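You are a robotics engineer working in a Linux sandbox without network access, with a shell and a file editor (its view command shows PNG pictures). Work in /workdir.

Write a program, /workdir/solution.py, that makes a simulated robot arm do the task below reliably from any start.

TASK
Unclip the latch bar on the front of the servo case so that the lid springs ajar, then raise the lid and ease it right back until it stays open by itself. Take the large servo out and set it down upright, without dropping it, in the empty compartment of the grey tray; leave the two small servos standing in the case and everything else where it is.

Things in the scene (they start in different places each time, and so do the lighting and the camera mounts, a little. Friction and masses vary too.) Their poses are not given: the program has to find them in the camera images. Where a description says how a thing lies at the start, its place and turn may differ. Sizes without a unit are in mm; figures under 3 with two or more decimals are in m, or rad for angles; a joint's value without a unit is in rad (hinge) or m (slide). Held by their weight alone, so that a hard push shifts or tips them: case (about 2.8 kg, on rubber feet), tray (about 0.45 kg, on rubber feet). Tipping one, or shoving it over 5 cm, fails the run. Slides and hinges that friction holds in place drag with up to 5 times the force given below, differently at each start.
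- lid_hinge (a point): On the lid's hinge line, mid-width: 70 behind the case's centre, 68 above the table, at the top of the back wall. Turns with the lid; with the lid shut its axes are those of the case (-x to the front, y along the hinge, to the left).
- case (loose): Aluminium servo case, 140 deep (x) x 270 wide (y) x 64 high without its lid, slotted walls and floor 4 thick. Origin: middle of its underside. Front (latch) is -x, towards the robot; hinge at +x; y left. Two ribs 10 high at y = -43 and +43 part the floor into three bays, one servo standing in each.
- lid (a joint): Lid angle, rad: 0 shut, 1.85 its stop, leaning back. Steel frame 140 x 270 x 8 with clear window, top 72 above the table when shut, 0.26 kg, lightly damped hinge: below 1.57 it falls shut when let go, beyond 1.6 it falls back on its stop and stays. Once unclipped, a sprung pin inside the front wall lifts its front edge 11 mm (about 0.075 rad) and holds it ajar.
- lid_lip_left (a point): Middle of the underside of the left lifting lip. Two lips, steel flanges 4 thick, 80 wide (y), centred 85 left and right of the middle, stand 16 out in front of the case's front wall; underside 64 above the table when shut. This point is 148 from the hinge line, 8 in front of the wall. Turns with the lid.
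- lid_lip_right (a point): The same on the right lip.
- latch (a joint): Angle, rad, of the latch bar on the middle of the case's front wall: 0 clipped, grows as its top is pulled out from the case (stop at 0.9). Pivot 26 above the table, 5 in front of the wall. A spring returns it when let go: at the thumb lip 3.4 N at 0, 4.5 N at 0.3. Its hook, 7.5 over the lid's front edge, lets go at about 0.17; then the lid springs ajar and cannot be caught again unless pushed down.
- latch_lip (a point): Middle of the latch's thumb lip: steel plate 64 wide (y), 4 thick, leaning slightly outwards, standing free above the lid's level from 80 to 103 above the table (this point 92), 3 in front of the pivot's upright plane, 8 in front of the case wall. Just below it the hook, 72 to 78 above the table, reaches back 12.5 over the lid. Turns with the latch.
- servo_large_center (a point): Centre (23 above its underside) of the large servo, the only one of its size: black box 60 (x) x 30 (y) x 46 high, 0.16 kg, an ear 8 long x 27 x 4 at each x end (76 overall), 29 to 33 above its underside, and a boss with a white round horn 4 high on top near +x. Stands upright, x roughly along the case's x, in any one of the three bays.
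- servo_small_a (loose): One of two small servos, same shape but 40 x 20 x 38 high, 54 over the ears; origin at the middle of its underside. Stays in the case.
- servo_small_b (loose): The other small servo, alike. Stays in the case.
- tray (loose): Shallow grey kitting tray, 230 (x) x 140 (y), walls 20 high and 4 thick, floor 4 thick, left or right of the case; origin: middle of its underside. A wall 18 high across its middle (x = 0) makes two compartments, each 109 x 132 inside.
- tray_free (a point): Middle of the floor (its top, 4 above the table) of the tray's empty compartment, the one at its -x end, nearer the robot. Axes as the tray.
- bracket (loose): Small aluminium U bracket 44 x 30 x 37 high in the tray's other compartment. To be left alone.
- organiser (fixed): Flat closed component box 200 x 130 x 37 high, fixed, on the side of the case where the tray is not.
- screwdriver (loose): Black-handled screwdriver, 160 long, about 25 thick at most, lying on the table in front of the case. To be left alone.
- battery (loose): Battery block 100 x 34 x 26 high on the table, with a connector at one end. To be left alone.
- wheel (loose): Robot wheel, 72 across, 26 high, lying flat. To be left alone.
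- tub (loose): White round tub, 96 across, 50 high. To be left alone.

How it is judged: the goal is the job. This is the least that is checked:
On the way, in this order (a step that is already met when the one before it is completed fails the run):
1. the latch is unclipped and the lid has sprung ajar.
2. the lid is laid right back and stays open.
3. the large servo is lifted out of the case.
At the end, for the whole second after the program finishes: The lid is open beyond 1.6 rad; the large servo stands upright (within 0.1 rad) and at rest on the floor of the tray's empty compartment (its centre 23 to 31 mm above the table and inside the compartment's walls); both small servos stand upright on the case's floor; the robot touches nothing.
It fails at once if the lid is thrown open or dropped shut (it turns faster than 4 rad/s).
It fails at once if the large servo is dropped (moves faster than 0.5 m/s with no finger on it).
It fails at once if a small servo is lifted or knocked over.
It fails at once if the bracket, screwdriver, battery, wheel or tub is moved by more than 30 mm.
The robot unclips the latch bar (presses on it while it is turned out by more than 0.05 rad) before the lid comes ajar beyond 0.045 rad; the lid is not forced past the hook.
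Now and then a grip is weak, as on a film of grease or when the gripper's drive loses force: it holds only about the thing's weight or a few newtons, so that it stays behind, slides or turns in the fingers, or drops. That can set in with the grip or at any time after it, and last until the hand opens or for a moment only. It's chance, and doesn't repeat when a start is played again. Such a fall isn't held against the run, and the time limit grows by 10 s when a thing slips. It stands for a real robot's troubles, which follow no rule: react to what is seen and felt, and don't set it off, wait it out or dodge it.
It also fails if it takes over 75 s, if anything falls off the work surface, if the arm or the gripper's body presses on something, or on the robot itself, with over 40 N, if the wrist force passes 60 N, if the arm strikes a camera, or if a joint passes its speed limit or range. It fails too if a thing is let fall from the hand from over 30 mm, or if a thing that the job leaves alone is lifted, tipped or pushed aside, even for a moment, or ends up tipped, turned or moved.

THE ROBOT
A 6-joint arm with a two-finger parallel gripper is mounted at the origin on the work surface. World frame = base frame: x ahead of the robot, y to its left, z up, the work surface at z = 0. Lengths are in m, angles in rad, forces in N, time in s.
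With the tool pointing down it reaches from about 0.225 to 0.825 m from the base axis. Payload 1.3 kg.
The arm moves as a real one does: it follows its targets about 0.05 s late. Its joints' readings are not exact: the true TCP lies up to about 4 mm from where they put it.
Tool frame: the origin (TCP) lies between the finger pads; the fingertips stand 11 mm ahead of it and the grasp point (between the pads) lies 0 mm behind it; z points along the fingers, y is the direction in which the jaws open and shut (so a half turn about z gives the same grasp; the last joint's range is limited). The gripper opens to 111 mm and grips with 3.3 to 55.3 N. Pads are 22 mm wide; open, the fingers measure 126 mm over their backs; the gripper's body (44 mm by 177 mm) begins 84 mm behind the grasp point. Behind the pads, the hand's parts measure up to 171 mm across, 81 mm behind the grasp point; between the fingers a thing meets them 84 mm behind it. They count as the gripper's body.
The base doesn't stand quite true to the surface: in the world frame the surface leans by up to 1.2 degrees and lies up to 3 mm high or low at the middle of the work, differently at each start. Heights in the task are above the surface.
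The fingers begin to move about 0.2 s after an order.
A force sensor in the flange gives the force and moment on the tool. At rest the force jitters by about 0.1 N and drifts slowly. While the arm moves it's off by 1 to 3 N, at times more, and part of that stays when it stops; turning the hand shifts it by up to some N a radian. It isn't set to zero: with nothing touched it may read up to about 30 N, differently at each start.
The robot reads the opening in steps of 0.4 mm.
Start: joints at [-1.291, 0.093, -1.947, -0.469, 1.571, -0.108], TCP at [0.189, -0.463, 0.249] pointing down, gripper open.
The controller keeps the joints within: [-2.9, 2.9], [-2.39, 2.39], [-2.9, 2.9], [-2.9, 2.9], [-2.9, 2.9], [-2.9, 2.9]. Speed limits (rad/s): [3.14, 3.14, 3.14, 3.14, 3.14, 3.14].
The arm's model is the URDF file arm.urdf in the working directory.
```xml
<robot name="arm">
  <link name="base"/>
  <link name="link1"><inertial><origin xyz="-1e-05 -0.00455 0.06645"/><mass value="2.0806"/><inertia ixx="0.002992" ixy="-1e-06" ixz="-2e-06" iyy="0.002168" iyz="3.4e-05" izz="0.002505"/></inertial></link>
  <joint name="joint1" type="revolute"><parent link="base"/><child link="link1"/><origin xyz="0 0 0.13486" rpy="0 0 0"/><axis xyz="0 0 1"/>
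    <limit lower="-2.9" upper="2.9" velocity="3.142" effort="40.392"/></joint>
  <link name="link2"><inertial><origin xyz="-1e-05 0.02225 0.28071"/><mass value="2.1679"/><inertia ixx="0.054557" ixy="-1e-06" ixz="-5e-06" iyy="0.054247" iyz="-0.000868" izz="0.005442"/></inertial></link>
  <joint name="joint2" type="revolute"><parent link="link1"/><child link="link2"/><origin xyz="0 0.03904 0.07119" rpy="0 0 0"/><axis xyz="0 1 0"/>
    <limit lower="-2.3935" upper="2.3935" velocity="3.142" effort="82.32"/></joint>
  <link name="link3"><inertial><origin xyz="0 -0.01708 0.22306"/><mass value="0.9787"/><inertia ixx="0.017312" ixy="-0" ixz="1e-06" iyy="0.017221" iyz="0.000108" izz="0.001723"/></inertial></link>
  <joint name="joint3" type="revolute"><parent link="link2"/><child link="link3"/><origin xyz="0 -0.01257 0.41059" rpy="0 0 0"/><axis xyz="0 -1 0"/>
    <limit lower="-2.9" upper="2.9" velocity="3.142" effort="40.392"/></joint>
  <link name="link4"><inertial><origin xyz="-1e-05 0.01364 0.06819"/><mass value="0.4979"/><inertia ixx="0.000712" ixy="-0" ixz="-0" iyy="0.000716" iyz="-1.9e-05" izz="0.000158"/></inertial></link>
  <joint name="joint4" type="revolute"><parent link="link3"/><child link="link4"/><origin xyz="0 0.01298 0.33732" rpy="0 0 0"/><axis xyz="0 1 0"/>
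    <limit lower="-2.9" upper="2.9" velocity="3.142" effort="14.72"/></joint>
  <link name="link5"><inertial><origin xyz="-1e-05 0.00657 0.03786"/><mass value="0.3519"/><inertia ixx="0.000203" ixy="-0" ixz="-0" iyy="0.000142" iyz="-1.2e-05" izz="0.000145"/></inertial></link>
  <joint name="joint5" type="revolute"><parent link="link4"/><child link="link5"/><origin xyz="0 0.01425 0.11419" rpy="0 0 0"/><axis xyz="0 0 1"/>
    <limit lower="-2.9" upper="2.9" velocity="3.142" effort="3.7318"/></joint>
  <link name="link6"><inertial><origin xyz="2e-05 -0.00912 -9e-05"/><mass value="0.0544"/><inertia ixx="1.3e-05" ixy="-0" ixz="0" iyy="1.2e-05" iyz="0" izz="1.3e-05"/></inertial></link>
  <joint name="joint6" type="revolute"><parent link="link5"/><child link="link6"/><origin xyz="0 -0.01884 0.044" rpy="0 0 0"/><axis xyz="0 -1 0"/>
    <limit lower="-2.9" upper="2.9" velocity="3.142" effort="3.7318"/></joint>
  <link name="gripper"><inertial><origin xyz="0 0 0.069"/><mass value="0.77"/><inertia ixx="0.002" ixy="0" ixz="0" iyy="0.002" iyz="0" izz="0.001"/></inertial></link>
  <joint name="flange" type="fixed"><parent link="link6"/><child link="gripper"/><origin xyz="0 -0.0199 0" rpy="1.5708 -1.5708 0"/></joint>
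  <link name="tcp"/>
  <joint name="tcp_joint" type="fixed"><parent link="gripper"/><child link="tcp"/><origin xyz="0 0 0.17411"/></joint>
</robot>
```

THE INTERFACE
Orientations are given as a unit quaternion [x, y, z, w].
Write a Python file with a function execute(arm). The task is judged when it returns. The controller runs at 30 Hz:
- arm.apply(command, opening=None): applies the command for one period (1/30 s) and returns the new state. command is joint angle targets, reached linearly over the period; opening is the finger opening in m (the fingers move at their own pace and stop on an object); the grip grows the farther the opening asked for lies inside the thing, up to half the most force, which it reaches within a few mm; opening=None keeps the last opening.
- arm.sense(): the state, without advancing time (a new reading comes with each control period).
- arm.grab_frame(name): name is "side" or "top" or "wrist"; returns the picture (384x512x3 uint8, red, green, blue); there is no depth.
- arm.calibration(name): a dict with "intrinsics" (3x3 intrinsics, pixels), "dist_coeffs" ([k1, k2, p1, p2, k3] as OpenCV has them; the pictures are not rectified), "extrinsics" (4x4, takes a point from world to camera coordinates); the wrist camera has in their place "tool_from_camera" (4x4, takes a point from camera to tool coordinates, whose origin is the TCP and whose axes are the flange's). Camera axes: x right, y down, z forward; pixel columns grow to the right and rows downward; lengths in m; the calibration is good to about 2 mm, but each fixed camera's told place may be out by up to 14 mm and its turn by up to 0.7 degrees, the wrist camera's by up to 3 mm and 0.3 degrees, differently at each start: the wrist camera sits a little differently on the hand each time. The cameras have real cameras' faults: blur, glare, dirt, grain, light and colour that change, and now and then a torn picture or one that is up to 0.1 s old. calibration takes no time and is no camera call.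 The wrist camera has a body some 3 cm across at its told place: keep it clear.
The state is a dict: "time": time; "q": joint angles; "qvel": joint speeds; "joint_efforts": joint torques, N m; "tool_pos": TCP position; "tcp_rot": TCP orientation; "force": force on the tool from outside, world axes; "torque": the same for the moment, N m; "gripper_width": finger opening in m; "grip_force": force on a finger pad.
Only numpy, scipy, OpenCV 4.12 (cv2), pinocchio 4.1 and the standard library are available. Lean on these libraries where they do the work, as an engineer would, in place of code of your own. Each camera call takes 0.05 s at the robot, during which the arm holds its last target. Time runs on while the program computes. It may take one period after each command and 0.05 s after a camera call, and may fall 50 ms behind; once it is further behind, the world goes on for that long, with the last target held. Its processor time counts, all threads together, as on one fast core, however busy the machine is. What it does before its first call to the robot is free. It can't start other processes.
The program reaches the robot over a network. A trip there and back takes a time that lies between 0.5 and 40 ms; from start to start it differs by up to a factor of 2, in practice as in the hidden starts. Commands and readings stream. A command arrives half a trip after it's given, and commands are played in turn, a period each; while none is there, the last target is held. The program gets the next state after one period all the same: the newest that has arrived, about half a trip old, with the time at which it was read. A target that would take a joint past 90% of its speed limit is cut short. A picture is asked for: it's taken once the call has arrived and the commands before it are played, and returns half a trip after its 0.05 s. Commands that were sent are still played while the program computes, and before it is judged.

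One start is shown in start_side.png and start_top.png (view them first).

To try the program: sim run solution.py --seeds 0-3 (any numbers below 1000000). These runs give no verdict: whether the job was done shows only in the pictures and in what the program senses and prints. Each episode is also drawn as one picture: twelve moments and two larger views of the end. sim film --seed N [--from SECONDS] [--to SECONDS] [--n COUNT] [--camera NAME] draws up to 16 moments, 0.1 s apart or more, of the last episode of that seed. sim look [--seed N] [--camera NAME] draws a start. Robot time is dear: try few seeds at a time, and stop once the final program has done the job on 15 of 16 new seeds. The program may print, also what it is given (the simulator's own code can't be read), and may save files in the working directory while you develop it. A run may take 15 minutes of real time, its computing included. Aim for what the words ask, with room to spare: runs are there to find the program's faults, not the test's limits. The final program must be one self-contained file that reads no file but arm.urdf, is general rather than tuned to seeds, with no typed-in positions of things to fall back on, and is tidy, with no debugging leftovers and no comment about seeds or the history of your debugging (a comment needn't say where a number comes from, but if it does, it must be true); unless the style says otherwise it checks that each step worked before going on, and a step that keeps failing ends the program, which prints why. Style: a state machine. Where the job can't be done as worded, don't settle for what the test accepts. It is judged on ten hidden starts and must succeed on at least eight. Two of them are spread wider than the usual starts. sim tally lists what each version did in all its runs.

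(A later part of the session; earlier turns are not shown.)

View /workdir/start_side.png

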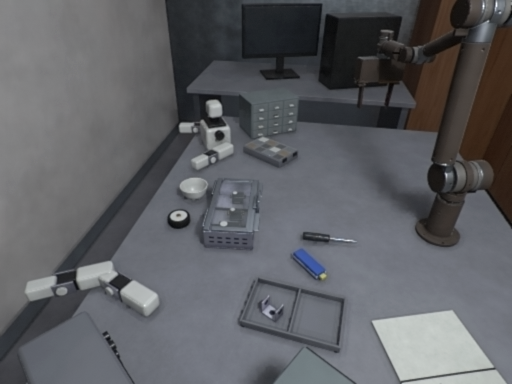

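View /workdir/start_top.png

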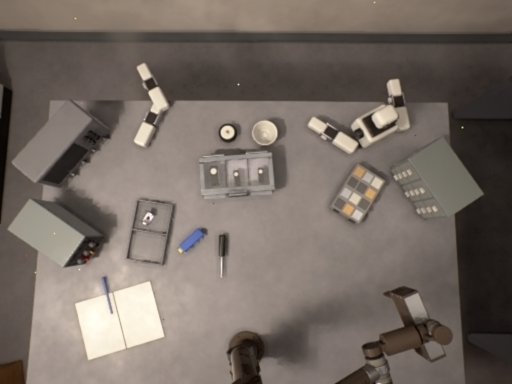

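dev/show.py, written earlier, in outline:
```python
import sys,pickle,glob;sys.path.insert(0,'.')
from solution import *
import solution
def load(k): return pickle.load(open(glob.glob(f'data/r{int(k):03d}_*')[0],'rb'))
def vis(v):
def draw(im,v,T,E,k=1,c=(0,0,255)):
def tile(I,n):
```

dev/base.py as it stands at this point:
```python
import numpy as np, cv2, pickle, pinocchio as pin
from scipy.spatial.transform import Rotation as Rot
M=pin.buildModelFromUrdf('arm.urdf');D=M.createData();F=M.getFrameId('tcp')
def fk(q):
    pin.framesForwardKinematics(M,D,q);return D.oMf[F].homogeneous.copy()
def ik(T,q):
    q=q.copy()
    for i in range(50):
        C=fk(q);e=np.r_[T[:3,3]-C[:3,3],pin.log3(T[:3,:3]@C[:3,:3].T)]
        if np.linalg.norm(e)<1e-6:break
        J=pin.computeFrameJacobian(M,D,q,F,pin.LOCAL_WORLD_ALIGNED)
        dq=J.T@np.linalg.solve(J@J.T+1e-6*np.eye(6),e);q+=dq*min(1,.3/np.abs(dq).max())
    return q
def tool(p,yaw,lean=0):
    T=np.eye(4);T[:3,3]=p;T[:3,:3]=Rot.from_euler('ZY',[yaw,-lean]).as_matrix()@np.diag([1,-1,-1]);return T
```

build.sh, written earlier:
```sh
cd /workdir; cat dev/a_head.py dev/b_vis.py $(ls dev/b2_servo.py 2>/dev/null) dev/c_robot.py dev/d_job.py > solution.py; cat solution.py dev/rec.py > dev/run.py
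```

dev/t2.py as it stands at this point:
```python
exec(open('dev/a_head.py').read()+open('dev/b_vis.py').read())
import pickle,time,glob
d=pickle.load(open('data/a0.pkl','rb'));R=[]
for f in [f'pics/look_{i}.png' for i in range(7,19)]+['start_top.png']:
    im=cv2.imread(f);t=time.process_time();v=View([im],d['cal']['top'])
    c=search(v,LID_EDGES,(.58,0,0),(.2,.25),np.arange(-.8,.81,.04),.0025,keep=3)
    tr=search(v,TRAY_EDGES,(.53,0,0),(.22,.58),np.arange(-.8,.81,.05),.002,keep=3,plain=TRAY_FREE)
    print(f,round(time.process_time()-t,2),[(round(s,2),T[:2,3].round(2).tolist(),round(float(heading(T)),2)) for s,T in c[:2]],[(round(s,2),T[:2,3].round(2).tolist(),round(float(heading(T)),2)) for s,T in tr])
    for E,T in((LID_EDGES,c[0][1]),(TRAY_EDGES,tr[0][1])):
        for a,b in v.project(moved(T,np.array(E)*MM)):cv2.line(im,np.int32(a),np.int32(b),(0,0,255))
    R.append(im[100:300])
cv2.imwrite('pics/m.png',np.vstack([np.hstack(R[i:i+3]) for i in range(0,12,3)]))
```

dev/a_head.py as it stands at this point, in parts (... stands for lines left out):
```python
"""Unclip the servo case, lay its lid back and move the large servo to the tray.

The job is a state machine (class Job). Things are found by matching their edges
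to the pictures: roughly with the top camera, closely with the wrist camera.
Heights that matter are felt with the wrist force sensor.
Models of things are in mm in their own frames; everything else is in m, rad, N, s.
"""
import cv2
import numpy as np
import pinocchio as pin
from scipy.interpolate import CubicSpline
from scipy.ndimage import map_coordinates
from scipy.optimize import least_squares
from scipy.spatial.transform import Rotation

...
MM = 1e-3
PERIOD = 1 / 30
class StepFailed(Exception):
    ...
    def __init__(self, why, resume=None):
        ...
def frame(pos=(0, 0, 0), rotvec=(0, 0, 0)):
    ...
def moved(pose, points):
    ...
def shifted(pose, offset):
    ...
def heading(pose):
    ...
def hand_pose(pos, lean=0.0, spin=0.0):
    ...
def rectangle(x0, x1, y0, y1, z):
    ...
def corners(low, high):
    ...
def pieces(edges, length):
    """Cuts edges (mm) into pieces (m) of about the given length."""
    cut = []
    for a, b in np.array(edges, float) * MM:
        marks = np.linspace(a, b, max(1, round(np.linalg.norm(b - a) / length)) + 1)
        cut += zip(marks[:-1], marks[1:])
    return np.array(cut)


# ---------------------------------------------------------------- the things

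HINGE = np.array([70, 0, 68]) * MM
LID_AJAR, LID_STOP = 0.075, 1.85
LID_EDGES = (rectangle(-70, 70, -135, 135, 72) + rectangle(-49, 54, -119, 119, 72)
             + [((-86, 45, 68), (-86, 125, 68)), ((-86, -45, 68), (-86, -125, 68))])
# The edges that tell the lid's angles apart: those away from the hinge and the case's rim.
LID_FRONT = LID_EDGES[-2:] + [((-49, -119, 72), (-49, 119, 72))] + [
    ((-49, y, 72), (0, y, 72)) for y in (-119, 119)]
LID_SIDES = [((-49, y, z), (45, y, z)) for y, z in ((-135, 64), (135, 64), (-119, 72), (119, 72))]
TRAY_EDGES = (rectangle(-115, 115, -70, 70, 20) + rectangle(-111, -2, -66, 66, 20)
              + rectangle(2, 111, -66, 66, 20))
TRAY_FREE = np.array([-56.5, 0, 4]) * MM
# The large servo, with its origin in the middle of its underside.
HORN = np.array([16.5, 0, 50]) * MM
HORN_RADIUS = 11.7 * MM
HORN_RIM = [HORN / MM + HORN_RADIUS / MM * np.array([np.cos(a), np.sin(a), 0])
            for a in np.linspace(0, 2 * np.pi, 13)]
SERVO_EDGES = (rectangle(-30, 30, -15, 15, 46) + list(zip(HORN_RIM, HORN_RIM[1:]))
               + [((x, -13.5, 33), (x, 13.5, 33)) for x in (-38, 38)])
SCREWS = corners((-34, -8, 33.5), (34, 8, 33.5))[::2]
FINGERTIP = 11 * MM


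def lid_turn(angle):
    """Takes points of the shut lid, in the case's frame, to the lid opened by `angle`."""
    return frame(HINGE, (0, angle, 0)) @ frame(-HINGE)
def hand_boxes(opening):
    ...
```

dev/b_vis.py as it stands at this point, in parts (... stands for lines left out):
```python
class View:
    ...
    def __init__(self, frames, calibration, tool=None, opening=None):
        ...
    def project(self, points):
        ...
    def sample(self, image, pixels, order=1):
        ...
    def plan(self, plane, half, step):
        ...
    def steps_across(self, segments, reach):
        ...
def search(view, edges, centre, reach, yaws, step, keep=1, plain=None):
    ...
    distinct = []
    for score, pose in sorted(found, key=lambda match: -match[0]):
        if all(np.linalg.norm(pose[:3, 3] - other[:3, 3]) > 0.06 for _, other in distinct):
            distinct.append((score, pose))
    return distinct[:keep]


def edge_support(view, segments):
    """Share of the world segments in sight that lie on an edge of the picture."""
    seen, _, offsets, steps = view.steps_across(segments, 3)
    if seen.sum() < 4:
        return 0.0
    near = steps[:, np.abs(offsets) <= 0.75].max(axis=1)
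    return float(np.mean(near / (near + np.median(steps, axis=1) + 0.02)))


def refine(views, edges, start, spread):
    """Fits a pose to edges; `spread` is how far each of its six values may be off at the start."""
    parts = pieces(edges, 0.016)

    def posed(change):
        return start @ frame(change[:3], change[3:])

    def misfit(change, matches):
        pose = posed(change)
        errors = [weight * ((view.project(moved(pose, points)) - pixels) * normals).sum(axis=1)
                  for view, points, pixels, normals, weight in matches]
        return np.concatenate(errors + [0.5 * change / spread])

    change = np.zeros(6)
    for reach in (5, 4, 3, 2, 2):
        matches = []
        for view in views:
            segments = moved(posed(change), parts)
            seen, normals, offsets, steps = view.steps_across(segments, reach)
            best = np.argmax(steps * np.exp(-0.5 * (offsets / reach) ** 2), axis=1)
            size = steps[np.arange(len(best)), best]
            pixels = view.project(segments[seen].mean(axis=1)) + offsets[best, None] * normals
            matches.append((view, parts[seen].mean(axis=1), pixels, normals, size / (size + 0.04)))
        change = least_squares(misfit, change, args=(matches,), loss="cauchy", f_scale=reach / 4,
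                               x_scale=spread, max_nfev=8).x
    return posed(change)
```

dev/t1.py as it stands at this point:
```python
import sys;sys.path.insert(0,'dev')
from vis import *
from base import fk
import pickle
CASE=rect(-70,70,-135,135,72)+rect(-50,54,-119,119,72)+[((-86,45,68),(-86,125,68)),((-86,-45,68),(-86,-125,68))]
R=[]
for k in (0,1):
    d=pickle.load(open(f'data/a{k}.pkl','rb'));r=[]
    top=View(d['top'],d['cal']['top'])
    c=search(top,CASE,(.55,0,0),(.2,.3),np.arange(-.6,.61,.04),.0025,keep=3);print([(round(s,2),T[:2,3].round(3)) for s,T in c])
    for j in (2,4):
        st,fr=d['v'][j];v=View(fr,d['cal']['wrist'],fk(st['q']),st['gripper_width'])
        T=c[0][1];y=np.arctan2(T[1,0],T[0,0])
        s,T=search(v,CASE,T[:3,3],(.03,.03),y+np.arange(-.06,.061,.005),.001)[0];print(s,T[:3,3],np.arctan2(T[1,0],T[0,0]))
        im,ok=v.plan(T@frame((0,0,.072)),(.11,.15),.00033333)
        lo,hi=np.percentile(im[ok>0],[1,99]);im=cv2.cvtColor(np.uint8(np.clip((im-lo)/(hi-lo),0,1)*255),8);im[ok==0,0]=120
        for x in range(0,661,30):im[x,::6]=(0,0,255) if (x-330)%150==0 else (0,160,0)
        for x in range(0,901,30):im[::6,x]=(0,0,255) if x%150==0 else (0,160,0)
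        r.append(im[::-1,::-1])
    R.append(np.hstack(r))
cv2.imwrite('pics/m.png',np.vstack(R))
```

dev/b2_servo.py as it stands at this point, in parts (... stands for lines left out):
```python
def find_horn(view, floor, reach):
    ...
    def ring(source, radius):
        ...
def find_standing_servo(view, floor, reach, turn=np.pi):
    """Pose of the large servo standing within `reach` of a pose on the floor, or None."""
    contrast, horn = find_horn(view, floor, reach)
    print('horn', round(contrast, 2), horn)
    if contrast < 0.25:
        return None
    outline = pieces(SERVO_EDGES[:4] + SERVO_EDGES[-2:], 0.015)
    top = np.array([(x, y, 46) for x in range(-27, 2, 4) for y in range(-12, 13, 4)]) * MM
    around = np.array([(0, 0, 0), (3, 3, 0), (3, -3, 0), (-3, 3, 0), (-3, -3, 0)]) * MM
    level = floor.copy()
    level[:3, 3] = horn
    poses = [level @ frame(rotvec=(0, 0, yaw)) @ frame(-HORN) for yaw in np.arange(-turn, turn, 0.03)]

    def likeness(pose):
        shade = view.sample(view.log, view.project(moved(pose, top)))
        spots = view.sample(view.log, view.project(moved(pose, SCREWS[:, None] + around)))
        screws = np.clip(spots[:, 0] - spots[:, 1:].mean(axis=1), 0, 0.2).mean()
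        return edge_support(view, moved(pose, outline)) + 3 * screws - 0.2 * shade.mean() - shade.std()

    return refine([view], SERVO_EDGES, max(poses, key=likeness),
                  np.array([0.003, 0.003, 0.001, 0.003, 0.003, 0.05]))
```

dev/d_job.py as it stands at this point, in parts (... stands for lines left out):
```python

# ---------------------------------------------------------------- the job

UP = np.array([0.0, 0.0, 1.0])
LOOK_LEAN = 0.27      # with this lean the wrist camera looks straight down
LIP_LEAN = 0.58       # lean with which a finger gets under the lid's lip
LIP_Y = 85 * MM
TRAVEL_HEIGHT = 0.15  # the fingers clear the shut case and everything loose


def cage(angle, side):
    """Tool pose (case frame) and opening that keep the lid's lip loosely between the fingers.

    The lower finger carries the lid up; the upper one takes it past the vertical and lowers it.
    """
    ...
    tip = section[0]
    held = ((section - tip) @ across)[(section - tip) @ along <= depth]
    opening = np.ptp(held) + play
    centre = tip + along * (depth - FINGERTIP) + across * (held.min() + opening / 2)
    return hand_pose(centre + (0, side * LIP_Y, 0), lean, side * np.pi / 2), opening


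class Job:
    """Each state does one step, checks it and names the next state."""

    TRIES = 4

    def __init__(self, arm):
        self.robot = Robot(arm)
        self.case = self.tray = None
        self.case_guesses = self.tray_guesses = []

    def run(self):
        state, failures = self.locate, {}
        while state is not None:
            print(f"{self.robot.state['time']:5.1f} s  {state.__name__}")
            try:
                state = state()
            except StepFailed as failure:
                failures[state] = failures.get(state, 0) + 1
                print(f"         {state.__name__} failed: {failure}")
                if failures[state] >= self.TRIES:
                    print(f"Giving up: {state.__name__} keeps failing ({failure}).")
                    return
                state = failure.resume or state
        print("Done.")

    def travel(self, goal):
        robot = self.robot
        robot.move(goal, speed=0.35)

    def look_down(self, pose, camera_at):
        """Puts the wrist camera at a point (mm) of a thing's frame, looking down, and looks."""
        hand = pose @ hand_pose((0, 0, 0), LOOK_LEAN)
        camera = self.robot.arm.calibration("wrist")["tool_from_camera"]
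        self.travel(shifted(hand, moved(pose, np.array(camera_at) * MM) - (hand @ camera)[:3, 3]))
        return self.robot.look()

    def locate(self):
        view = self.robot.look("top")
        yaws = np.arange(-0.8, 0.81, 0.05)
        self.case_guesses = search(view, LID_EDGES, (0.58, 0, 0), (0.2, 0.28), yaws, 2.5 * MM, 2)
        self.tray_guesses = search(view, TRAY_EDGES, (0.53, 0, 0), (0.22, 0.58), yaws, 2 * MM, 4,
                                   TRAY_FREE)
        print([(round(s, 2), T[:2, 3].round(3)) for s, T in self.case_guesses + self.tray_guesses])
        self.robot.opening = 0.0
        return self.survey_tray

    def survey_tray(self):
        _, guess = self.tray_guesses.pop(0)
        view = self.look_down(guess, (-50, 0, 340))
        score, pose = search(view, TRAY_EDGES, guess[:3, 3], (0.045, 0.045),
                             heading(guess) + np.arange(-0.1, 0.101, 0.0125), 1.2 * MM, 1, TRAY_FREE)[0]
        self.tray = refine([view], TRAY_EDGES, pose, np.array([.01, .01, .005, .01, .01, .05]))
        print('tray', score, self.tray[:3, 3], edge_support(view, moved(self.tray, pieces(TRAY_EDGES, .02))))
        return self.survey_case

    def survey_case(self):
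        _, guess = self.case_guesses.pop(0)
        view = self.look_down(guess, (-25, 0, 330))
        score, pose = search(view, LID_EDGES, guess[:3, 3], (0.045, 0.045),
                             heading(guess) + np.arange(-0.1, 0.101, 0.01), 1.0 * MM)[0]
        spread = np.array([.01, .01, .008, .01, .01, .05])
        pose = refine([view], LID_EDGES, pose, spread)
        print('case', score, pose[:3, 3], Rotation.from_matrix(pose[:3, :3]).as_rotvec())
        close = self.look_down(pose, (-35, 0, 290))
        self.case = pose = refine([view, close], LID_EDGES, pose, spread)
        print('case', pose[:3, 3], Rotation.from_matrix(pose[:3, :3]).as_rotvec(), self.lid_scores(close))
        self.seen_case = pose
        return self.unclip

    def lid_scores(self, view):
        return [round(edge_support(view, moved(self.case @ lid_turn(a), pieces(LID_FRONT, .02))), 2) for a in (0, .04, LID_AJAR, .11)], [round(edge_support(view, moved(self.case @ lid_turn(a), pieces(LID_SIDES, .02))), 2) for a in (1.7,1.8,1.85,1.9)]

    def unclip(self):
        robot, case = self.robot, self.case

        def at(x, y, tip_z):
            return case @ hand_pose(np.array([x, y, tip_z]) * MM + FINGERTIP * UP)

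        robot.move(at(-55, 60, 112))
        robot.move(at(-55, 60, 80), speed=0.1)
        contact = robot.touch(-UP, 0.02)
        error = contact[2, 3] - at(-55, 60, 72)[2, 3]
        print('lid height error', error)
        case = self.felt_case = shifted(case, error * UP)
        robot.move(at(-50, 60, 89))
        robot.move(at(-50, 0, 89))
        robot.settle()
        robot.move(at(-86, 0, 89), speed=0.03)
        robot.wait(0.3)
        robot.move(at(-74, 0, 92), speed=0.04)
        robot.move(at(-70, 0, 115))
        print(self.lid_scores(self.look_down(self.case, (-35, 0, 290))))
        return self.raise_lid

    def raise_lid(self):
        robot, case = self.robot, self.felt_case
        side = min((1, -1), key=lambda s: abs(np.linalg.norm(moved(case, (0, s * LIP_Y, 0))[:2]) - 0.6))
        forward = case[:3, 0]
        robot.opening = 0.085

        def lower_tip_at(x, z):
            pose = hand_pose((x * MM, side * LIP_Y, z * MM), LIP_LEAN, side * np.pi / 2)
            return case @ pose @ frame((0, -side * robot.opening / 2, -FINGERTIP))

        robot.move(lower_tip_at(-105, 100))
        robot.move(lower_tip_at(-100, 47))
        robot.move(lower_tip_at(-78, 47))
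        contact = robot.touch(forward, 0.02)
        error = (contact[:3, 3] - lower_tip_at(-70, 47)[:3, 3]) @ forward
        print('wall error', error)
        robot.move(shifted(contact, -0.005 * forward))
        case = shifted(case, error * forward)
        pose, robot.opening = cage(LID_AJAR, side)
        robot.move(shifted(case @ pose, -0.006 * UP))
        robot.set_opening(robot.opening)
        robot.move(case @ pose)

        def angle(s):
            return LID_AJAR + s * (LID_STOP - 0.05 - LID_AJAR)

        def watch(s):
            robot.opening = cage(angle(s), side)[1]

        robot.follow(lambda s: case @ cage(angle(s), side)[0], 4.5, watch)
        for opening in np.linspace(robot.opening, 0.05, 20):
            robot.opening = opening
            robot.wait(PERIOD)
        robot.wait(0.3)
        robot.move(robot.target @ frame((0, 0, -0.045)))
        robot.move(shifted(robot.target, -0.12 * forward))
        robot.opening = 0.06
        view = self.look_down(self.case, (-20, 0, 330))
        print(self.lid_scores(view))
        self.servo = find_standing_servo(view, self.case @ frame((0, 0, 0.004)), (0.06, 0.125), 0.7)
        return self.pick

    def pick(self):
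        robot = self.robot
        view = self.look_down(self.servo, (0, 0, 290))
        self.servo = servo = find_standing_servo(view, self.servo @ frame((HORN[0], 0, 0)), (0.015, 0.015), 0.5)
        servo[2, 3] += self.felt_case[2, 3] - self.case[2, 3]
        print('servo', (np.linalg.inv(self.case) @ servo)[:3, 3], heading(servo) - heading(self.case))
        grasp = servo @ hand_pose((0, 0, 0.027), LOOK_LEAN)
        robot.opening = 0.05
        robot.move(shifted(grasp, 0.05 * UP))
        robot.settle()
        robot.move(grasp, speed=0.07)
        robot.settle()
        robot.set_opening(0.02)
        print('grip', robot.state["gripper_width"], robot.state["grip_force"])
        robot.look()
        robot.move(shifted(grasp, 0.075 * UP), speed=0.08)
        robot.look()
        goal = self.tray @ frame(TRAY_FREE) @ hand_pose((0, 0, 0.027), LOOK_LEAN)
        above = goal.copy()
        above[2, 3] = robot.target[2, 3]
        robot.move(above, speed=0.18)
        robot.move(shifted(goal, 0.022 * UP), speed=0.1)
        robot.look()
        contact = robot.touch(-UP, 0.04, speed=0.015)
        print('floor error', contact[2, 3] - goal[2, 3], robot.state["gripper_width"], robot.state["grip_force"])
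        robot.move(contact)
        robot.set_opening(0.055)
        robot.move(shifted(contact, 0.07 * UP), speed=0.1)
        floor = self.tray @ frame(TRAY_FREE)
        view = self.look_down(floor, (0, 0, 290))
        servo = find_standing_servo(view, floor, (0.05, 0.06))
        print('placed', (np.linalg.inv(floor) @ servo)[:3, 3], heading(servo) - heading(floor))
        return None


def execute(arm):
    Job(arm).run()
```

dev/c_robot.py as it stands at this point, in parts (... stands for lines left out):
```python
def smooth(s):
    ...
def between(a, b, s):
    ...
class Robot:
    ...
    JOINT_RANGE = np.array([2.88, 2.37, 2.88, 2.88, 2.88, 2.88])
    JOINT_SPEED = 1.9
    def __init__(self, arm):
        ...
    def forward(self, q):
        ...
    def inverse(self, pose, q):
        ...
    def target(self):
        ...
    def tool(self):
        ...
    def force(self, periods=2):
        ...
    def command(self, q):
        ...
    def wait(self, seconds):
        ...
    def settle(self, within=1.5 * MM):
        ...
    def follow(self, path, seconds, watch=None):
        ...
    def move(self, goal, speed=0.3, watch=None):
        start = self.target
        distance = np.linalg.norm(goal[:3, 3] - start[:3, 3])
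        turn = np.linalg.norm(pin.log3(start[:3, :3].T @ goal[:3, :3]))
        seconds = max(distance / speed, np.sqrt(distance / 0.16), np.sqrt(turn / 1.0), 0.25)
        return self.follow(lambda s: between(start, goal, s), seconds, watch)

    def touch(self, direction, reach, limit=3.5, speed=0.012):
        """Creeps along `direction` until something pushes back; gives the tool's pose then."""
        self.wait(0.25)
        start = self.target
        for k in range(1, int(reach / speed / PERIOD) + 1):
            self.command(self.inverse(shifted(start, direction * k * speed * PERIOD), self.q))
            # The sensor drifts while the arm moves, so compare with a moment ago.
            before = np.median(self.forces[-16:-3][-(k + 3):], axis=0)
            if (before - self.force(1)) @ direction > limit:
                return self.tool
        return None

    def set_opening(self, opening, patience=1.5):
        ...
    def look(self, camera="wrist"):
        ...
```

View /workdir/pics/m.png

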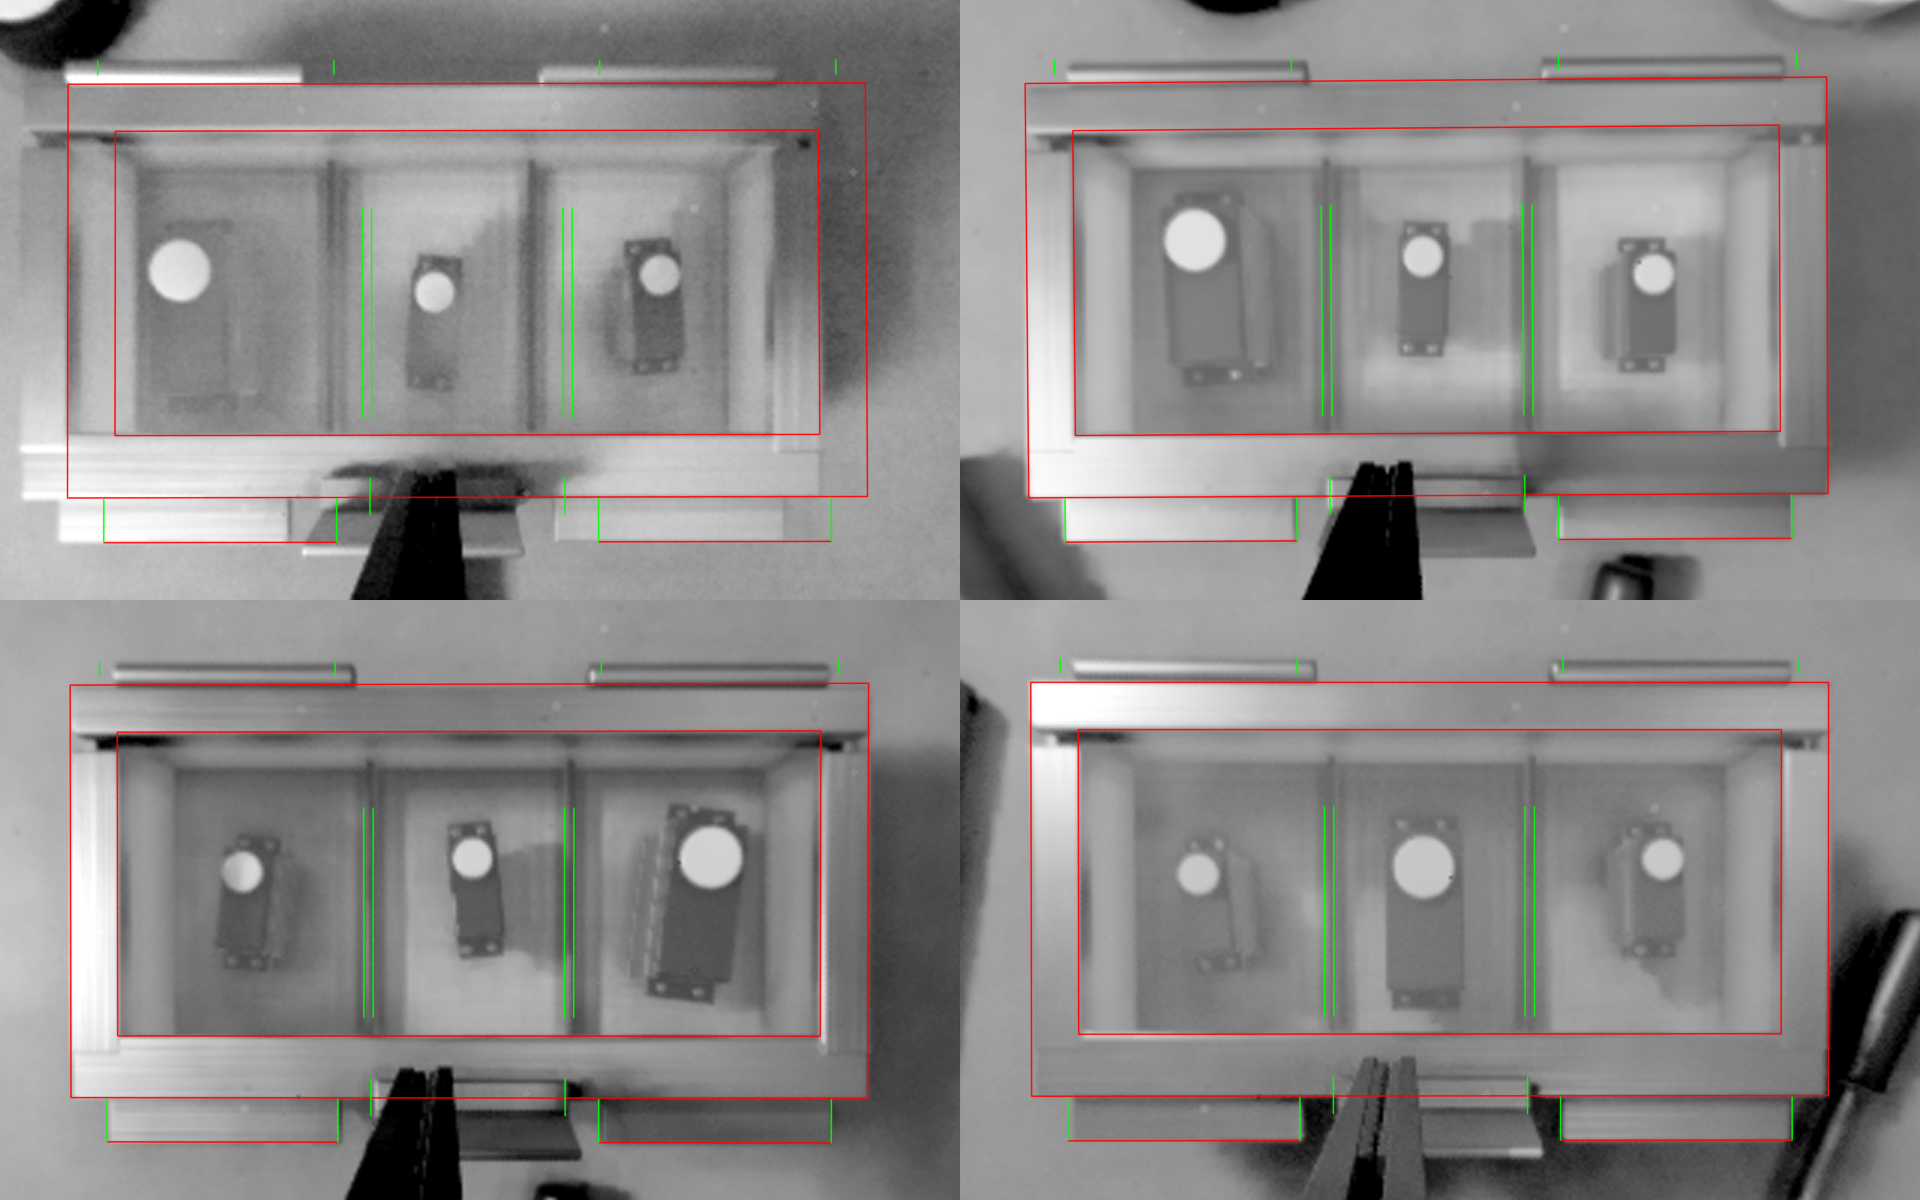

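```bash
cd /workdir; python - <<'E'
s=open('dev/a_head.py').read()
a=s.index("# The edges that tell the lid's");b=s.index("TRAY_EDGES =")
s=s[:a]+'''LIP_ENDS = [((-86, y, 68), (-71, y, 68)) for y in (-125, -45, 45, 125)]
# The lid's outline matches itself when shifted by the width of its frame; these marks do not.
CASE_MARKS = (LIP_ENDS + [((-45, y, 14), (45, y, 14)) for y in (-45, -41, 41, 45)]
              + [((72, y, 72), (78, y, 72)) for y in (-121, -40, 40, 121)])
OPEN_LID_EDGES = [((-49, y, z), (45, y, z))
                  for y, z in ((-135, 64), (135, 64), (-119, 72), (119, 72))]
'''+s[b:]
open('dev/a_head.py','w').write(s)
s=open('dev/b_vis.py').read()
s=s.replace('''def edge_support(view, segments):
    """Share of the world segments in sight that lie on an edge of the picture."""
    seen, _, offsets, steps = view.steps_across(segments, 3)''','''def edge_support(view, pose, parts):
    """How well, from 0 to 1, the pieces of a model lie on edges of the picture."""
    seen, _, offsets, steps = view.steps_across(moved(pose, parts), 3)''')
s=s.replace('''    """Fits a pose to edges; `spread` is how far each of its six values may be off at the start."""
''','''    """Fits a pose to edges; `spread` is how far off the start may be, in mm and mrad per axis."""
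    spread = np.array(spread) / 1000
''')
s+='''
def fit_case(view, guess):
    """The shut case near a guess: (support, pose)."""
    yaws = heading(guess) + np.arange(-0.1, 0.101, 0.01)
    _, pose = search(view, LID_EDGES, guess[:3, 3], (0.045, 0.045), yaws, 1.0 * MM)[0]
    pose = refine([view], LID_EDGES, pose, CASE_SPREAD)
    outline, marks = pieces(LID_EDGES, 0.02), pieces(CASE_MARKS, 0.03)
    fits = [refine([view], LID_EDGES + LIP_ENDS, pose @ frame((x * MM, y * MM, 0)), CASE_SPREAD)
            for x in (-17, 0, 17) for y in (-16, 0, 16)]
    supports = [(2 * edge_support(view, fit, outline) + edge_support(view, fit, marks)) / 3
                for fit in fits]
    print(np.round(supports, 2))
    return max(supports), fits[np.argmax(supports)]


def fit_tray(view, guess):
    """The tray near a guess: (score, pose)."""
    yaws = heading(guess) + np.arange(-0.1, 0.101, 0.0125)
    score, pose = search(view, TRAY_EDGES, guess[:3, 3], (0.045, 0.045), yaws, 1.2 * MM,
                         plain=TRAY_FREE)[0]
    return score, refine([view], TRAY_EDGES, pose, (10, 10, 5, 5, 5, 50))


def lid_angle(view, case):
    """The angle of the lid left to itself, which is either nearly shut or right back."""
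    fits = []
    for edges, angle in ((LID_EDGES + LIP_ENDS, 0), (LID_EDGES + LIP_ENDS, LID_AJAR),
                         (OPEN_LID_EDGES, LID_STOP)):
        edges = np.array(edges) - HINGE / MM
        pose = refine([view], edges, case @ frame(HINGE, (0, angle, 0)), (1, 1, 0.5, 3, 50, 3))
        turn = case[:3, :3].T @ pose[:3, :3]
        fits.append((edge_support(view, pose, pieces(edges, 0.02)), np.arctan2(turn[0, 2], turn[0, 0])))
    print(np.round(fits, 3).tolist())
    return max(fits)[1]

'''
open('dev/b_vis.py','w').write(s)
s=open('dev/a_head.py').read()
s=s.replace("TRAY_EDGES =","CASE_SPREAD = (10, 10, 8, 10, 10, 50)\nTRAY_EDGES =")
open('dev/a_head.py','w').write(s)
E
cat > dev/t6.py <<'E'
import sys,time;sys.path.insert(0,'dev')
from show import *
np.set_printoptions(precision=4,suppress=True)
for r in (2,3,4,5,6):
  L=load(r);C=L['job']['case'];V=[View(*v[:4]) for v in L['views']]
  G=frame((*C[:2,3],0),(0,0,heading(C)))
  t=time.process_time();s,P=fit_case(V[2],G);P=refine(V[2:4],LID_EDGES+LIP_ENDS,P,CASE_SPREAD);print(r,time.process_time()-t,s,P[:3,3],C[:3,3])
  print([round(lid_angle(V[k],P),3) for k in (3,4,7 if r==2 else 5)])
for k in (0,1):
  from base import fk
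  d=pickle.load(open(f'data/a{k}.pkl','rb'));st,fr=d['v'][2];v=View(fr,d['cal']['wrist'],fk(st['q']),st['gripper_width'])
  print(fit_case(v,[frame((.57,.02,0),(0,0,-.24)),frame((.59,.02,0),(0,0,.22))][k])[1][:3,3])
E
sh dev/build.sh; python dev/t6.py
```

```text
[0.43 0.46 0.39 0.5  0.61 0.47 0.41 0.45 0.4 ]
2 1.210014475 0.6137949029604594 [0.5818 0.0657 0.0035] [0.5818 0.0657 0.0035]
[[0.656, 0.001], [0.654, 0.002], [0.393, 1.85]]
[[0.647, 0.076], [0.646, 0.077], [0.376, 1.857]]
[[0.486, 0.002], [0.486, 0.001], [0.687, 1.8]]
[np.float64(0.001), np.float64(0.076), np.float64(1.8)]
[0.48 0.52 0.42 0.55 0.64 0.51 0.44 0.48 0.4 ]
3 1.3587235350000002 0.6448933482170105 [ 0.574  -0.0036  0.0019] [ 0.5737 -0.0036  0.0019]
[[0.698, 0.002], [0.698, 0.002], [0.175, 1.826]]
[[0.703, 0.063], [0.703, 0.064], [0.19, 1.815]]
[[0.543, -0.027], [0.532, -0.011], [0.739, 1.801]]
[np.float64(0.002), np.float64(0.063), np.float64(1.801)]
[0.41 0.44 0.49 0.48 0.52 0.64 0.39 0.43 0.48]
4 1.3200081370000003 0.6445052226384481 [ 0.5938 -0.043   0.0071] [ 0.5922 -0.0588  0.007 ]
[[0.653, 0.0], [0.653, 0.0], [0.378, 1.932]]
[[0.649, 0.079], [0.649, 0.079], [0.381, 1.922]]
[[0.51, -0.003], [0.468, -0.005], [0.674, 1.816]]
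[np.float64(0.0), np.float64(0.079), np.float64(1.816)]
[0.49 0.52 0.47 0.54 0.64 0.53 0.42 0.48 0.42]
5 1.3550272920000008 0.6447611649831136 [0.5203 0.1246 0.0046] [0.5202 0.1246 0.0047]
[[0.683, -0.003], [0.683, -0.002], [0.204, 1.852]]
[[0.697, 0.07], [0.697, 0.071], [0.209, 1.841]]
[[0.583, -0.006], [0.533, 0.106], [0.752, 1.806]]
[np.float64(-0.002), np.float64(0.07), np.float64(1.806)]
[0.47 0.52 0.43 0.5  0.62 0.51 0.42 0.44 0.4 ]
6 1.3086064400000001 0.6177846193313599 [0.6347 0.0777 0.0036] [0.6349 0.0776 0.0036]
[[0.655, -0.0], [0.654, -0.0], [0.237, 1.71]]
[[0.667, 0.074], [0.667, 0.074], [0.249, 1.742]]
[[0.519, -0.022], [0.499, -0.084], [0.725, 1.837]]
[np.float64(-0.0), np.float64(0.074), np.float64(1.837)]
[0.42 0.5  0.41 0.51 0.64 0.49 0.42 0.48 0.41]
[0.5644 0.0171 0.0073]
[0.47 0.52 0.48 0.52 0.65 0.52 0.42 0.48 0.41]
[0.5966 0.0098 0.0026]
```

```bash
cd /workdir; python - <<'E'
s=open('dev/b_vis.py').read()
s=s.replace("    print(np.round(supports, 2))\n","")
a=s.index("def lid_angle")
s=s[:a]+'''def lid_angle(view, case):
    """The angle of the lid left to itself, right back or nearly shut; None if neither is seen."""
    for edges, angle in ((OPEN_LID_EDGES, LID_STOP), (LID_EDGES + LIP_ENDS, LID_AJAR / 2)):
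        edges = np.array(edges) - HINGE / MM
        pose = refine([view], edges, case @ frame(HINGE, (0, angle, 0)), (1, 1, 0.5, 3, 50, 3))
        if edge_support(view, pose, pieces(edges, 0.02)) > 0.52:
            turn = case[:3, :3].T @ pose[:3, :3]
            return np.arctan2(turn[0, 2], turn[0, 0])
    return None

'''
open('dev/b_vis.py','w').write(s)
s=open('dev/b2_servo.py').read()
s=s.replace("    print('horn', round(contrast, 2), horn)\n","").replace("contrast < 0.25","contrast < HORN_CONTRAST").replace("edge_support(view, moved(pose, outline))","edge_support(view, pose, outline)")
s=s.replace('''    return refine([view], SERVO_EDGES, max(poses, key=likeness),
                  np.array([0.003, 0.003, 0.001, 0.003, 0.003, 0.05]))
''','''    return refine([view], SERVO_EDGES, max(poses, key=likeness), (3, 3, 0.3, 1, 1, 50))


def measure_horn(view, servo):
    """Where the horn is in space, from its place and size in the picture; None if it has gone."""
    level = servo @ frame((HORN[0], 0, 0))
    contrast, horn = find_horn(view, level, (0.012, 0.008))
    if contrast < HORN_CONTRAST:
        return None
    start = shifted(servo, horn - moved(servo, HORN))
    return moved(refine([view], HORN_EDGES, start, (10, 10, 30, 1, 1, 1)), HORN)
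''')
open('dev/b2_servo.py','w').write(s)
s=open('dev/a_head.py').read()
s=s.replace('''SERVO_EDGES = (rectangle(-30, 30, -15, 15, 46) + list(zip(HORN_RIM, HORN_RIM[1:]))
               + [((x, -13.5, 33), (x, 13.5, 33)) for x in (-38, 38)])
''','''HORN_EDGES = list(zip(HORN_RIM, HORN_RIM[1:]))
HORN_CONTRAST = 0.2
SERVO_OUTLINE = (rectangle(-30, 30, -15, 15, 46)
                 + [((x, -13.5, 33), (x, 13.5, 33)) for x in (-38, 38)])
''')
open('dev/a_head.py','w').write(s)
s=open('dev/b2_servo.py').read()
s=s.replace("pieces(SERVO_EDGES[:4] + SERVO_EDGES[-2:], 0.015)","pieces(SERVO_OUTLINE, 0.015)").replace("refine([view], SERVO_EDGES, max(poses, key=likeness), (3, 3, 0.3, 1, 1, 50))","refine([view], SERVO_OUTLINE + HORN_EDGES, max(poses, key=likeness),\n                  (3, 3, 0.3, 1, 1, 50))")
open('dev/b2_servo.py','w').write(s)

s=open('dev/d_job.py').read()
a=s.index("class Job")
s=s[:a].replace("TRAVEL_HEIGHT = 0.15  # the fingers clear the shut case and everything loose\n","""CLEAR_HEIGHT = 0.13   # TCP above the table at which the fingers clear the latch and all else loose
FIRM_GRIP = 15.0
BUMP = 9.0            # change of force that ends a move on which nothing should be met
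""")+'''class Job:
    """Each state does one step, checks it and returns the next state."""

    TRIES = 4

    def __init__(self, arm):
        self.robot = Robot(arm)
        self.failures = Counter()
        self.case_guesses, self.tray_guesses = [], []
        self.case = self.tray = None   # as the wrist camera sees them
        self.height_error = None       # felt height less seen height
        self.servo = None              # where the servo was seen
        self.lost_at = None            # where it left the hand
        self.grasp_pose = None         # the tool's pose when it took hold
        self.horn_in_hand = None
        self.slid = 0.0                # how far the servo has slid down in the fingers

    def run(self):
        state = self.locate
        while state is not None:
            print(f"{self.robot.state['time']:5.1f} s  {state.__name__}")
            try:
                state = state()
            except StepFailed as failure:
                self.failures[state] += 1
                if self.failures[state] >= self.TRIES:
                    print(f"Giving up: {state.__name__} keeps failing: {failure}.")
                    return
                print(f"         failed: {failure}")
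                state = failure.resume or state
        print("Done: the lid is open and the large servo stands in the tray.")

    # ---- shared moves

    def rise(self):
        """Takes the hand straight up until it is free to travel."""
        lack = self.case[2, 3] + CLEAR_HEIGHT - self.robot.target[2, 3]
        if lack > 5 * MM:
            self.robot.move(shifted(self.robot.target, lack * UP), speed=0.15)

    def look_down(self, pose, camera_at):
        """Puts the wrist camera at a point (mm) of a frame, looking down, and takes a view."""
        hand = pose @ hand_pose((0, 0, 0), LOOK_LEAN)
        camera = (hand @ self.robot.arm.calibration("wrist")["tool_from_camera"])[:3, 3]
        self.robot.move(shifted(hand, moved(pose, np.array(camera_at) * MM) - camera))
        return self.robot.look()

    def move_with_care(self, goal, speed, resume):
        """Moves where nothing should be met; if something is, goes back and fails."""
        robot = self.robot
        start, free = robot.target, robot.force(4)
        if robot.move(goal, speed, lambda _: np.linalg.norm(robot.force() - free) > BUMP):
            robot.move(start)
            raise StepFailed("the hand bumped into something", resume)

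    def in_case(self, point):
        return np.all(np.abs(moved(np.linalg.inv(self.case), point)[:2]) < (0.07, 0.135))

    def floor_under(self, point):
        """A frame on the case's floor, the tray's floor or the table, below a point."""
        in_tray = moved(np.linalg.inv(self.tray), point)
        if self.in_case(point):
            pose, height = self.case, 4 * MM
        elif np.all(np.abs(in_tray[:2]) < (0.115, 0.07)):
            pose, height = self.tray, 4 * MM
        else:
            span = (self.tray - self.case)[:2, 3]
            share = np.clip((point[:2] - self.case[:2, 3]) @ span / (span @ span), 0, 1)
            pose, height = between(self.case, self.tray, share), 0.0
        return pose @ frame((*moved(np.linalg.inv(pose), point)[:2], height))

    # ---- finding the case and the tray

    def locate(self):
        view = self.robot.look("top")
        yaws = np.arange(-0.8, 0.81, 0.05)
        self.case_guesses = search(view, LID_EDGES, (0.58, 0, 0), (0.2, 0.28), yaws, 2.5 * MM, 3)
        self.tray_guesses = search(view, TRAY_EDGES, (0.53, 0, 0), (0.22, 0.58), yaws, 2 * MM,
                                   self.TRIES, TRAY_FREE)
        self.robot.opening = 0.0
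        return self.survey_tray

    def survey_tray(self):
        if not self.tray_guesses:
            raise StepFailed("nothing in the top picture is the tray", self.locate)
        _, guess = self.tray_guesses.pop(0)
        score, self.tray = fit_tray(self.look_down(guess, (-45, 0, 350)), guess)
        print(f"         tray at {np.round(self.tray[:3, 3], 3)}, match {score:.2f}")
        if score < 0.48:
            raise StepFailed("that is not the tray")
        return self.survey_case

    def survey_case(self):
        if not self.case_guesses:
            raise StepFailed("nothing in the top picture is the case", self.locate)
        _, guess = self.case_guesses.pop(0)
        far = self.look_down(guess, (-25, 0, 350))
        support, pose = fit_case(far, guess)
        if support < 0.5:
            raise StepFailed(f"that is not the case (match {support:.2f})")
        near = self.look_down(pose, CASE_VIEW)
        self.case = refine([far, near], LID_EDGES + LIP_ENDS, pose, CASE_SPREAD)
        print(f"         case at {np.round(self.case[:3, 3], 3)}, match {support:.2f}")
        return self.feel_height

    # ---- the latch and the lid

    def fingertips_at(self, x, y, z):
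        """Tool pose, pointing down, with the fingertips at a point (mm) of the case."""
        return self.case @ hand_pose(np.array([x, y, z]) * MM + (FINGERTIP + self.height_error) * UP)

    def feel_height(self):
        robot = self.robot
        self.height_error = 0.0
        robot.move(self.fingertips_at(-55, 60, 120))
        robot.move(self.fingertips_at(-55, 60, 81), speed=0.1)
        contact = robot.touch(-UP, 0.02)
        if contact is None:
            self.rise()
            raise StepFailed("the lid is not where it was seen", self.locate)
        error = contact[2, 3] - self.fingertips_at(-55, 60, 72)[2, 3]
        robot.move(self.fingertips_at(-50, 60, 89))
        if abs(error) > 7 * MM and self.failures[self.feel_height] == 0:
            raise StepFailed(f"the lid was felt {error / MM:.0f} mm from where it was seen")
        self.height_error = error
        return self.unclip

    def unclip(self):
        """Draws the thumb lip outwards with the shut fingers, and lets it back."""
        robot = self.robot
        robot.opening = 0.0
        if self.failures[self.unclip]:
            robot.move(self.fingertips_at(-50, 0, 120))
        robot.move(self.fingertips_at(-50, 0, 89))
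        robot.settle()
        pull = 86 + 3 * self.failures[self.unclip]
        robot.move(self.fingertips_at(-pull, 0, 89), speed=0.03)
        robot.wait(0.3)
        robot.move(self.fingertips_at(-72, 0, 93), speed=0.04)
        robot.move(self.fingertips_at(-65, 0, 125))
        angle = lid_angle(self.look_down(self.case, CASE_VIEW), self.case)
        if angle is None or angle < LID_AJAR / 2:
            raise StepFailed("the lid has not sprung ajar")
        print(f"         lid at {angle:.3f} rad")
        return self.raise_lid

    def raise_lid(self):
        """Slips a finger under a lip and leads the lid back onto its stop."""
        robot = self.robot
        case = shifted(self.case, self.height_error * UP)
        forward = case[:3, 0]
        # The lip whose arc lies best within the arm's reach.
        side = min((1, -1), key=lambda s: abs(np.hypot(*moved(case, (0, s * LIP_Y, 0))[:2]) - 0.58))
        wide = robot.opening = 0.085

        def lower_tip_at(x, z):
            pose = hand_pose((x * MM, side * LIP_Y, z * MM), LIP_LEAN, side * np.pi / 2)
            return case @ pose @ frame((0, -side * wide / 2, -FINGERTIP))

        # Feel for the front wall below the lip: it tells how far back the hinge is.
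        robot.move(lower_tip_at(-105, 110))
        robot.move(lower_tip_at(-100, 47))
        robot.move(lower_tip_at(-79, 47))
        contact = robot.touch(forward, 0.02)
        if contact is None:
            robot.move(lower_tip_at(-100, 47))
            robot.move(lower_tip_at(-105, 110))
            raise StepFailed("the front wall is not where it was seen")
        case = shifted(case, forward * ((contact - lower_tip_at(-70, 47))[:3, 3] @ forward))
        robot.move(shifted(contact, -5 * MM * forward))
        pose, robot.opening = cage(LID_AJAR, side)
        robot.move(shifted(case @ pose, -6 * MM * UP))
        robot.move(case @ pose)

        free, angle = robot.force(4), LID_AJAR

        def swing(start, end, seconds, limit):
            def watch(s):
                nonlocal angle
                angle = start + s * (end - start)
                robot.opening = cage(angle, side)[1]
                return np.linalg.norm(robot.force() - free) > limit
            return robot.follow(lambda s: case @ cage(start + s * (end - start), side)[0],
                                seconds, watch)

        if swing(LID_AJAR, LID_STOP - 0.04, 4.5, 16.0) and angle < LID_STOP - 0.15:
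            swing(angle, LID_AJAR, 1 + 2 * angle, np.inf)
            robot.move(shifted(robot.target, -0.03 * forward))
            self.rise()
            raise StepFailed("the lid resists", self.check_lid)
        # Parting the fingers slowly lowers the lid the last of the way.
        for robot.opening in np.linspace(robot.opening, 0.05, 20):
            robot.wait(PERIOD)
        robot.wait(0.3)
        robot.move(robot.target @ frame((0, 0, -0.045)))
        robot.move(shifted(robot.target, -0.12 * forward))
        return self.check_lid

    def check_lid(self):
        self.robot.opening = 0.06
        view = self.look_down(self.case, (-20, 0, 330))
        angle = lid_angle(view, self.case)
        if angle is None:
            raise StepFailed("the lid cannot be made out")
        if angle < 1.6:
            raise StepFailed("the lid is not open",
                             self.raise_lid if angle > LID_AJAR / 2 else self.unclip)
        print(f"         lid at {angle:.2f} rad")
        self.servo = find_standing_servo(view, self.floor_under(self.case[:3, 3]), (0.055, 0.12), 0.7)
        if self.servo is None:
            raise StepFailed("the large servo is not to be seen in the case")
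        return self.aim

    # ---- the servo

    def find_servo(self):
        """Looks for the servo around the place where it left the hand."""
        self.robot.opening = 0.1
        self.rise()
        floor = self.floor_under(self.lost_at)
        back = -25 - 20 * self.failures[self.find_servo]
        view = self.look_down(floor, (back, 0, 350))
        self.servo = find_standing_servo(view, floor, (0.11, 0.15))
        if self.servo is None:
            raise StepFailed("the large servo is not to be seen")
        return self.aim

    def aim(self):
        """Measures the servo from straight above, and is done if it stands in its place."""
        self.lost_at = self.servo[:3, 3]
        floor = self.floor_under(self.lost_at)
        view = self.look_down(floor, (-5, 0, 310))
        level = frame(floor[:3, 3], (0, 0, heading(self.servo)))
        self.servo = find_standing_servo(view, level, (0.035, 0.03))
        if self.servo is None:
            raise StepFailed("the large servo is not where it should be", self.find_servo)
        free = self.tray @ frame(TRAY_FREE)
        foot = moved(np.linalg.inv(free) @ self.servo, corners((-30, -15, 0), (30, 15, 0)))
        if np.all(np.abs(foot[:, :2]) < (0.051, 0.063)):
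            print(f"         servo {np.round(foot.mean(axis=0)[:2] / MM)} mm off the compartment's middle")
            return None
        return self.grasp

    def grasp(self):
        robot = self.robot
        servo = shifted(self.servo, self.height_error * UP)
        if np.cos(heading(servo) - heading(self.case)) < 0:
            servo = servo @ frame(rotvec=(0, 0, np.pi))
        self.grasp_pose = servo @ hand_pose((0, 0, GRASP_HEIGHT), LOOK_LEAN)
        robot.opening = 0.05
        above = shifted(self.grasp_pose, 0.055 * UP)
        robot.move(shifted(above, 0.04 * UP))
        robot.move(above)
        robot.settle()
        self.move_with_care(self.grasp_pose, 0.06, self.find_servo)
        robot.settle()
        robot.set_opening(0.02)
        self.horn_in_hand = self.held_horn()
        if not self.grip_is_firm() or self.horn_in_hand is None:
            self.let_go()
            raise StepFailed("no firm grip on the servo", self.aim)
        return self.lift

    def holds_servo(self):
        return self.robot.state["gripper_width"] > 0.026

    def grip_is_firm(self):
        return self.holds_servo() and self.robot.state["grip_force"] > FIRM_GRIP

    def held_horn(self):
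        """The horn's place in the tool's frame, or None if it is not about where it was grasped."""
        view = self.robot.look()
        tool = self.robot.tool
        horn = measure_horn(view, tool @ np.linalg.inv(self.grasp_pose) @ self.servo)
        return None if horn is None else moved(np.linalg.inv(tool), horn)

    def slip(self):
        """How far the servo is seen to have moved in the fingers."""
        horn = self.held_horn()
        print('         slip', None if horn is None else (horn - self.horn_in_hand) / MM)
        return np.inf if horn is None else np.linalg.norm(horn - self.horn_in_hand)

    def let_go(self):
        self.robot.set_opening(0.052)
        self.rise()

    def lower_until_down(self, floor_pose, early):
        """Lowers the servo to `early` above the tool pose where it should land, then by feel."""
        robot = self.robot
        near = shifted(floor_pose, early * UP)
        if near[2, 3] < robot.target[2, 3]:
            robot.move(near, 0.1, lambda _: not self.holds_servo())
        contact = robot.touch(-UP, early + 0.025, 3.0, 0.016, self.holds_servo)
        if contact is not None:
            robot.move(contact)
        return contact is not None

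    def lift(self):
        robot = self.robot
        weak = robot.move(shifted(self.grasp_pose, LIFT * UP), 0.07, lambda _: not self.grip_is_firm())
        if not weak and self.slip() < 5 * MM and self.grip_is_firm():
            return self.carry
        if self.holds_servo():
            self.lower_until_down(self.grasp_pose, 0.02)
        self.let_go()
        raise StepFailed("the grip gave way during the lift", self.find_servo)

    def carry(self):
        robot = self.robot
        stops = []
        if self.in_case(self.servo[:3, 3]):
            # Leave over the side wall, which keeps clear of the latch and the lid.
            here, tray = (moved(np.linalg.inv(self.case), p[:3, 3]) for p in (robot.target, self.tray))
            stops.append(shifted(robot.target, (np.sign(tray[1]) * 0.175 - here[1]) * self.case[:3, 1]))
        stops.append(shifted(self.place_pose(), 0.055 * UP))
        for stop in stops:
            if robot.move(stop, 0.16, lambda _: not self.holds_servo()):
                self.lost_at = robot.tool[:3, 3]
                raise StepFailed("the servo slipped out on the way", self.find_servo)
        return self.set_down

    def place_pose(self):
        return self.tray @ frame(TRAY_FREE) @ hand_pose((0, 0, GRASP_HEIGHT), LOOK_LEAN)

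    def set_down(self):
        robot = self.robot
        early = 0.02 + min(self.slip(), 0.025)
        landed = self.lower_until_down(self.place_pose(), early)
        self.lost_at = robot.tool[:3, 3]
        if not self.holds_servo():
            raise StepFailed("the servo slipped out over the tray", self.find_servo)
        if not landed:
            robot.move(shifted(self.place_pose(), 0.055 * UP))
            raise StepFailed("the tray's floor was not felt")
        self.servo = robot.tool @ np.linalg.inv(self.grasp_pose) @ self.servo
        self.let_go()
        return self.aim


def execute(arm):
    Job(arm).run()
'''
s=s.replace("FIRM_GRIP = 15.0","CASE_VIEW = (-25, 0, 312)\nGRASP_HEIGHT = 27 * MM\nLIFT = 76 * MM\nFIRM_GRIP = 15.0")
open('dev/d_job.py','w').write(s)
s=open('dev/a_head.py').read()
s=s.replace('import cv2\n','from collections import Counter\n\nimport cv2\n',1)
open('dev/a_head.py','w').write(s)
s=open('dev/c_robot.py').read()
s=s.replace("limit=3.5, speed=0.012):","limit=3.5, speed=0.012, carry_on=lambda: True):").replace('''                return self.tool
''','''                return self.tool
            if not carry_on():
                break
''')
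open('dev/c_robot.py','w').write(s)
E
sh dev/build.sh; cat > dev/t7.py <<'E'
import sys,time;sys.path.insert(0,'dev')
from show import *
np.set_printoptions(precision=4,suppress=True)
for r in (3,4,5,6):
  L=load(r);V=[View(*v[:4]) for v in L['views']];T=[v[2] for v in L['views']];S=L['job']['servo'];C=L['job']['case']
  print(lid_angle(V[3],C),lid_angle(V[4],C),lid_angle(V[5],C))
  for k in (7,8,9):
    h=measure_horn(V[k],T[k]@np.linalg.inv(T[7])@S);print(r,None if h is None else moved(np.linalg.inv(T[k]),h)*1e3)
E
python dev/t7.py
```

```text
-0.001625793491487992 0.06075892691585518 1.8005034933106192
3 [ 22.2835  -0.5316 -21.6617]
3 [ 21.445   -0.6596 -19.6332]
3 [ 21.543   -0.6306 -19.9618]
0.001985810328505281 0.0782369564737828 None
4 [ 22.4859   0.1176 -20.1627]
4 [ 21.6872   0.039  -18.1458]
4 [ 21.832    0.0354 -18.4316]
-0.0043130927248332205 0.06787509538093273 1.8019059316210608
5 [ 23.4593   0.272  -22.6473]
5 [ 22.9015   0.136  -21.3122]
5 [ 21.852    0.1346 -18.9147]
0.0006550060115705736 0.07681829524270067 1.8408287480984973
6 [ 22.4181  -0.5653 -20.0591]
6 None
6 None
```

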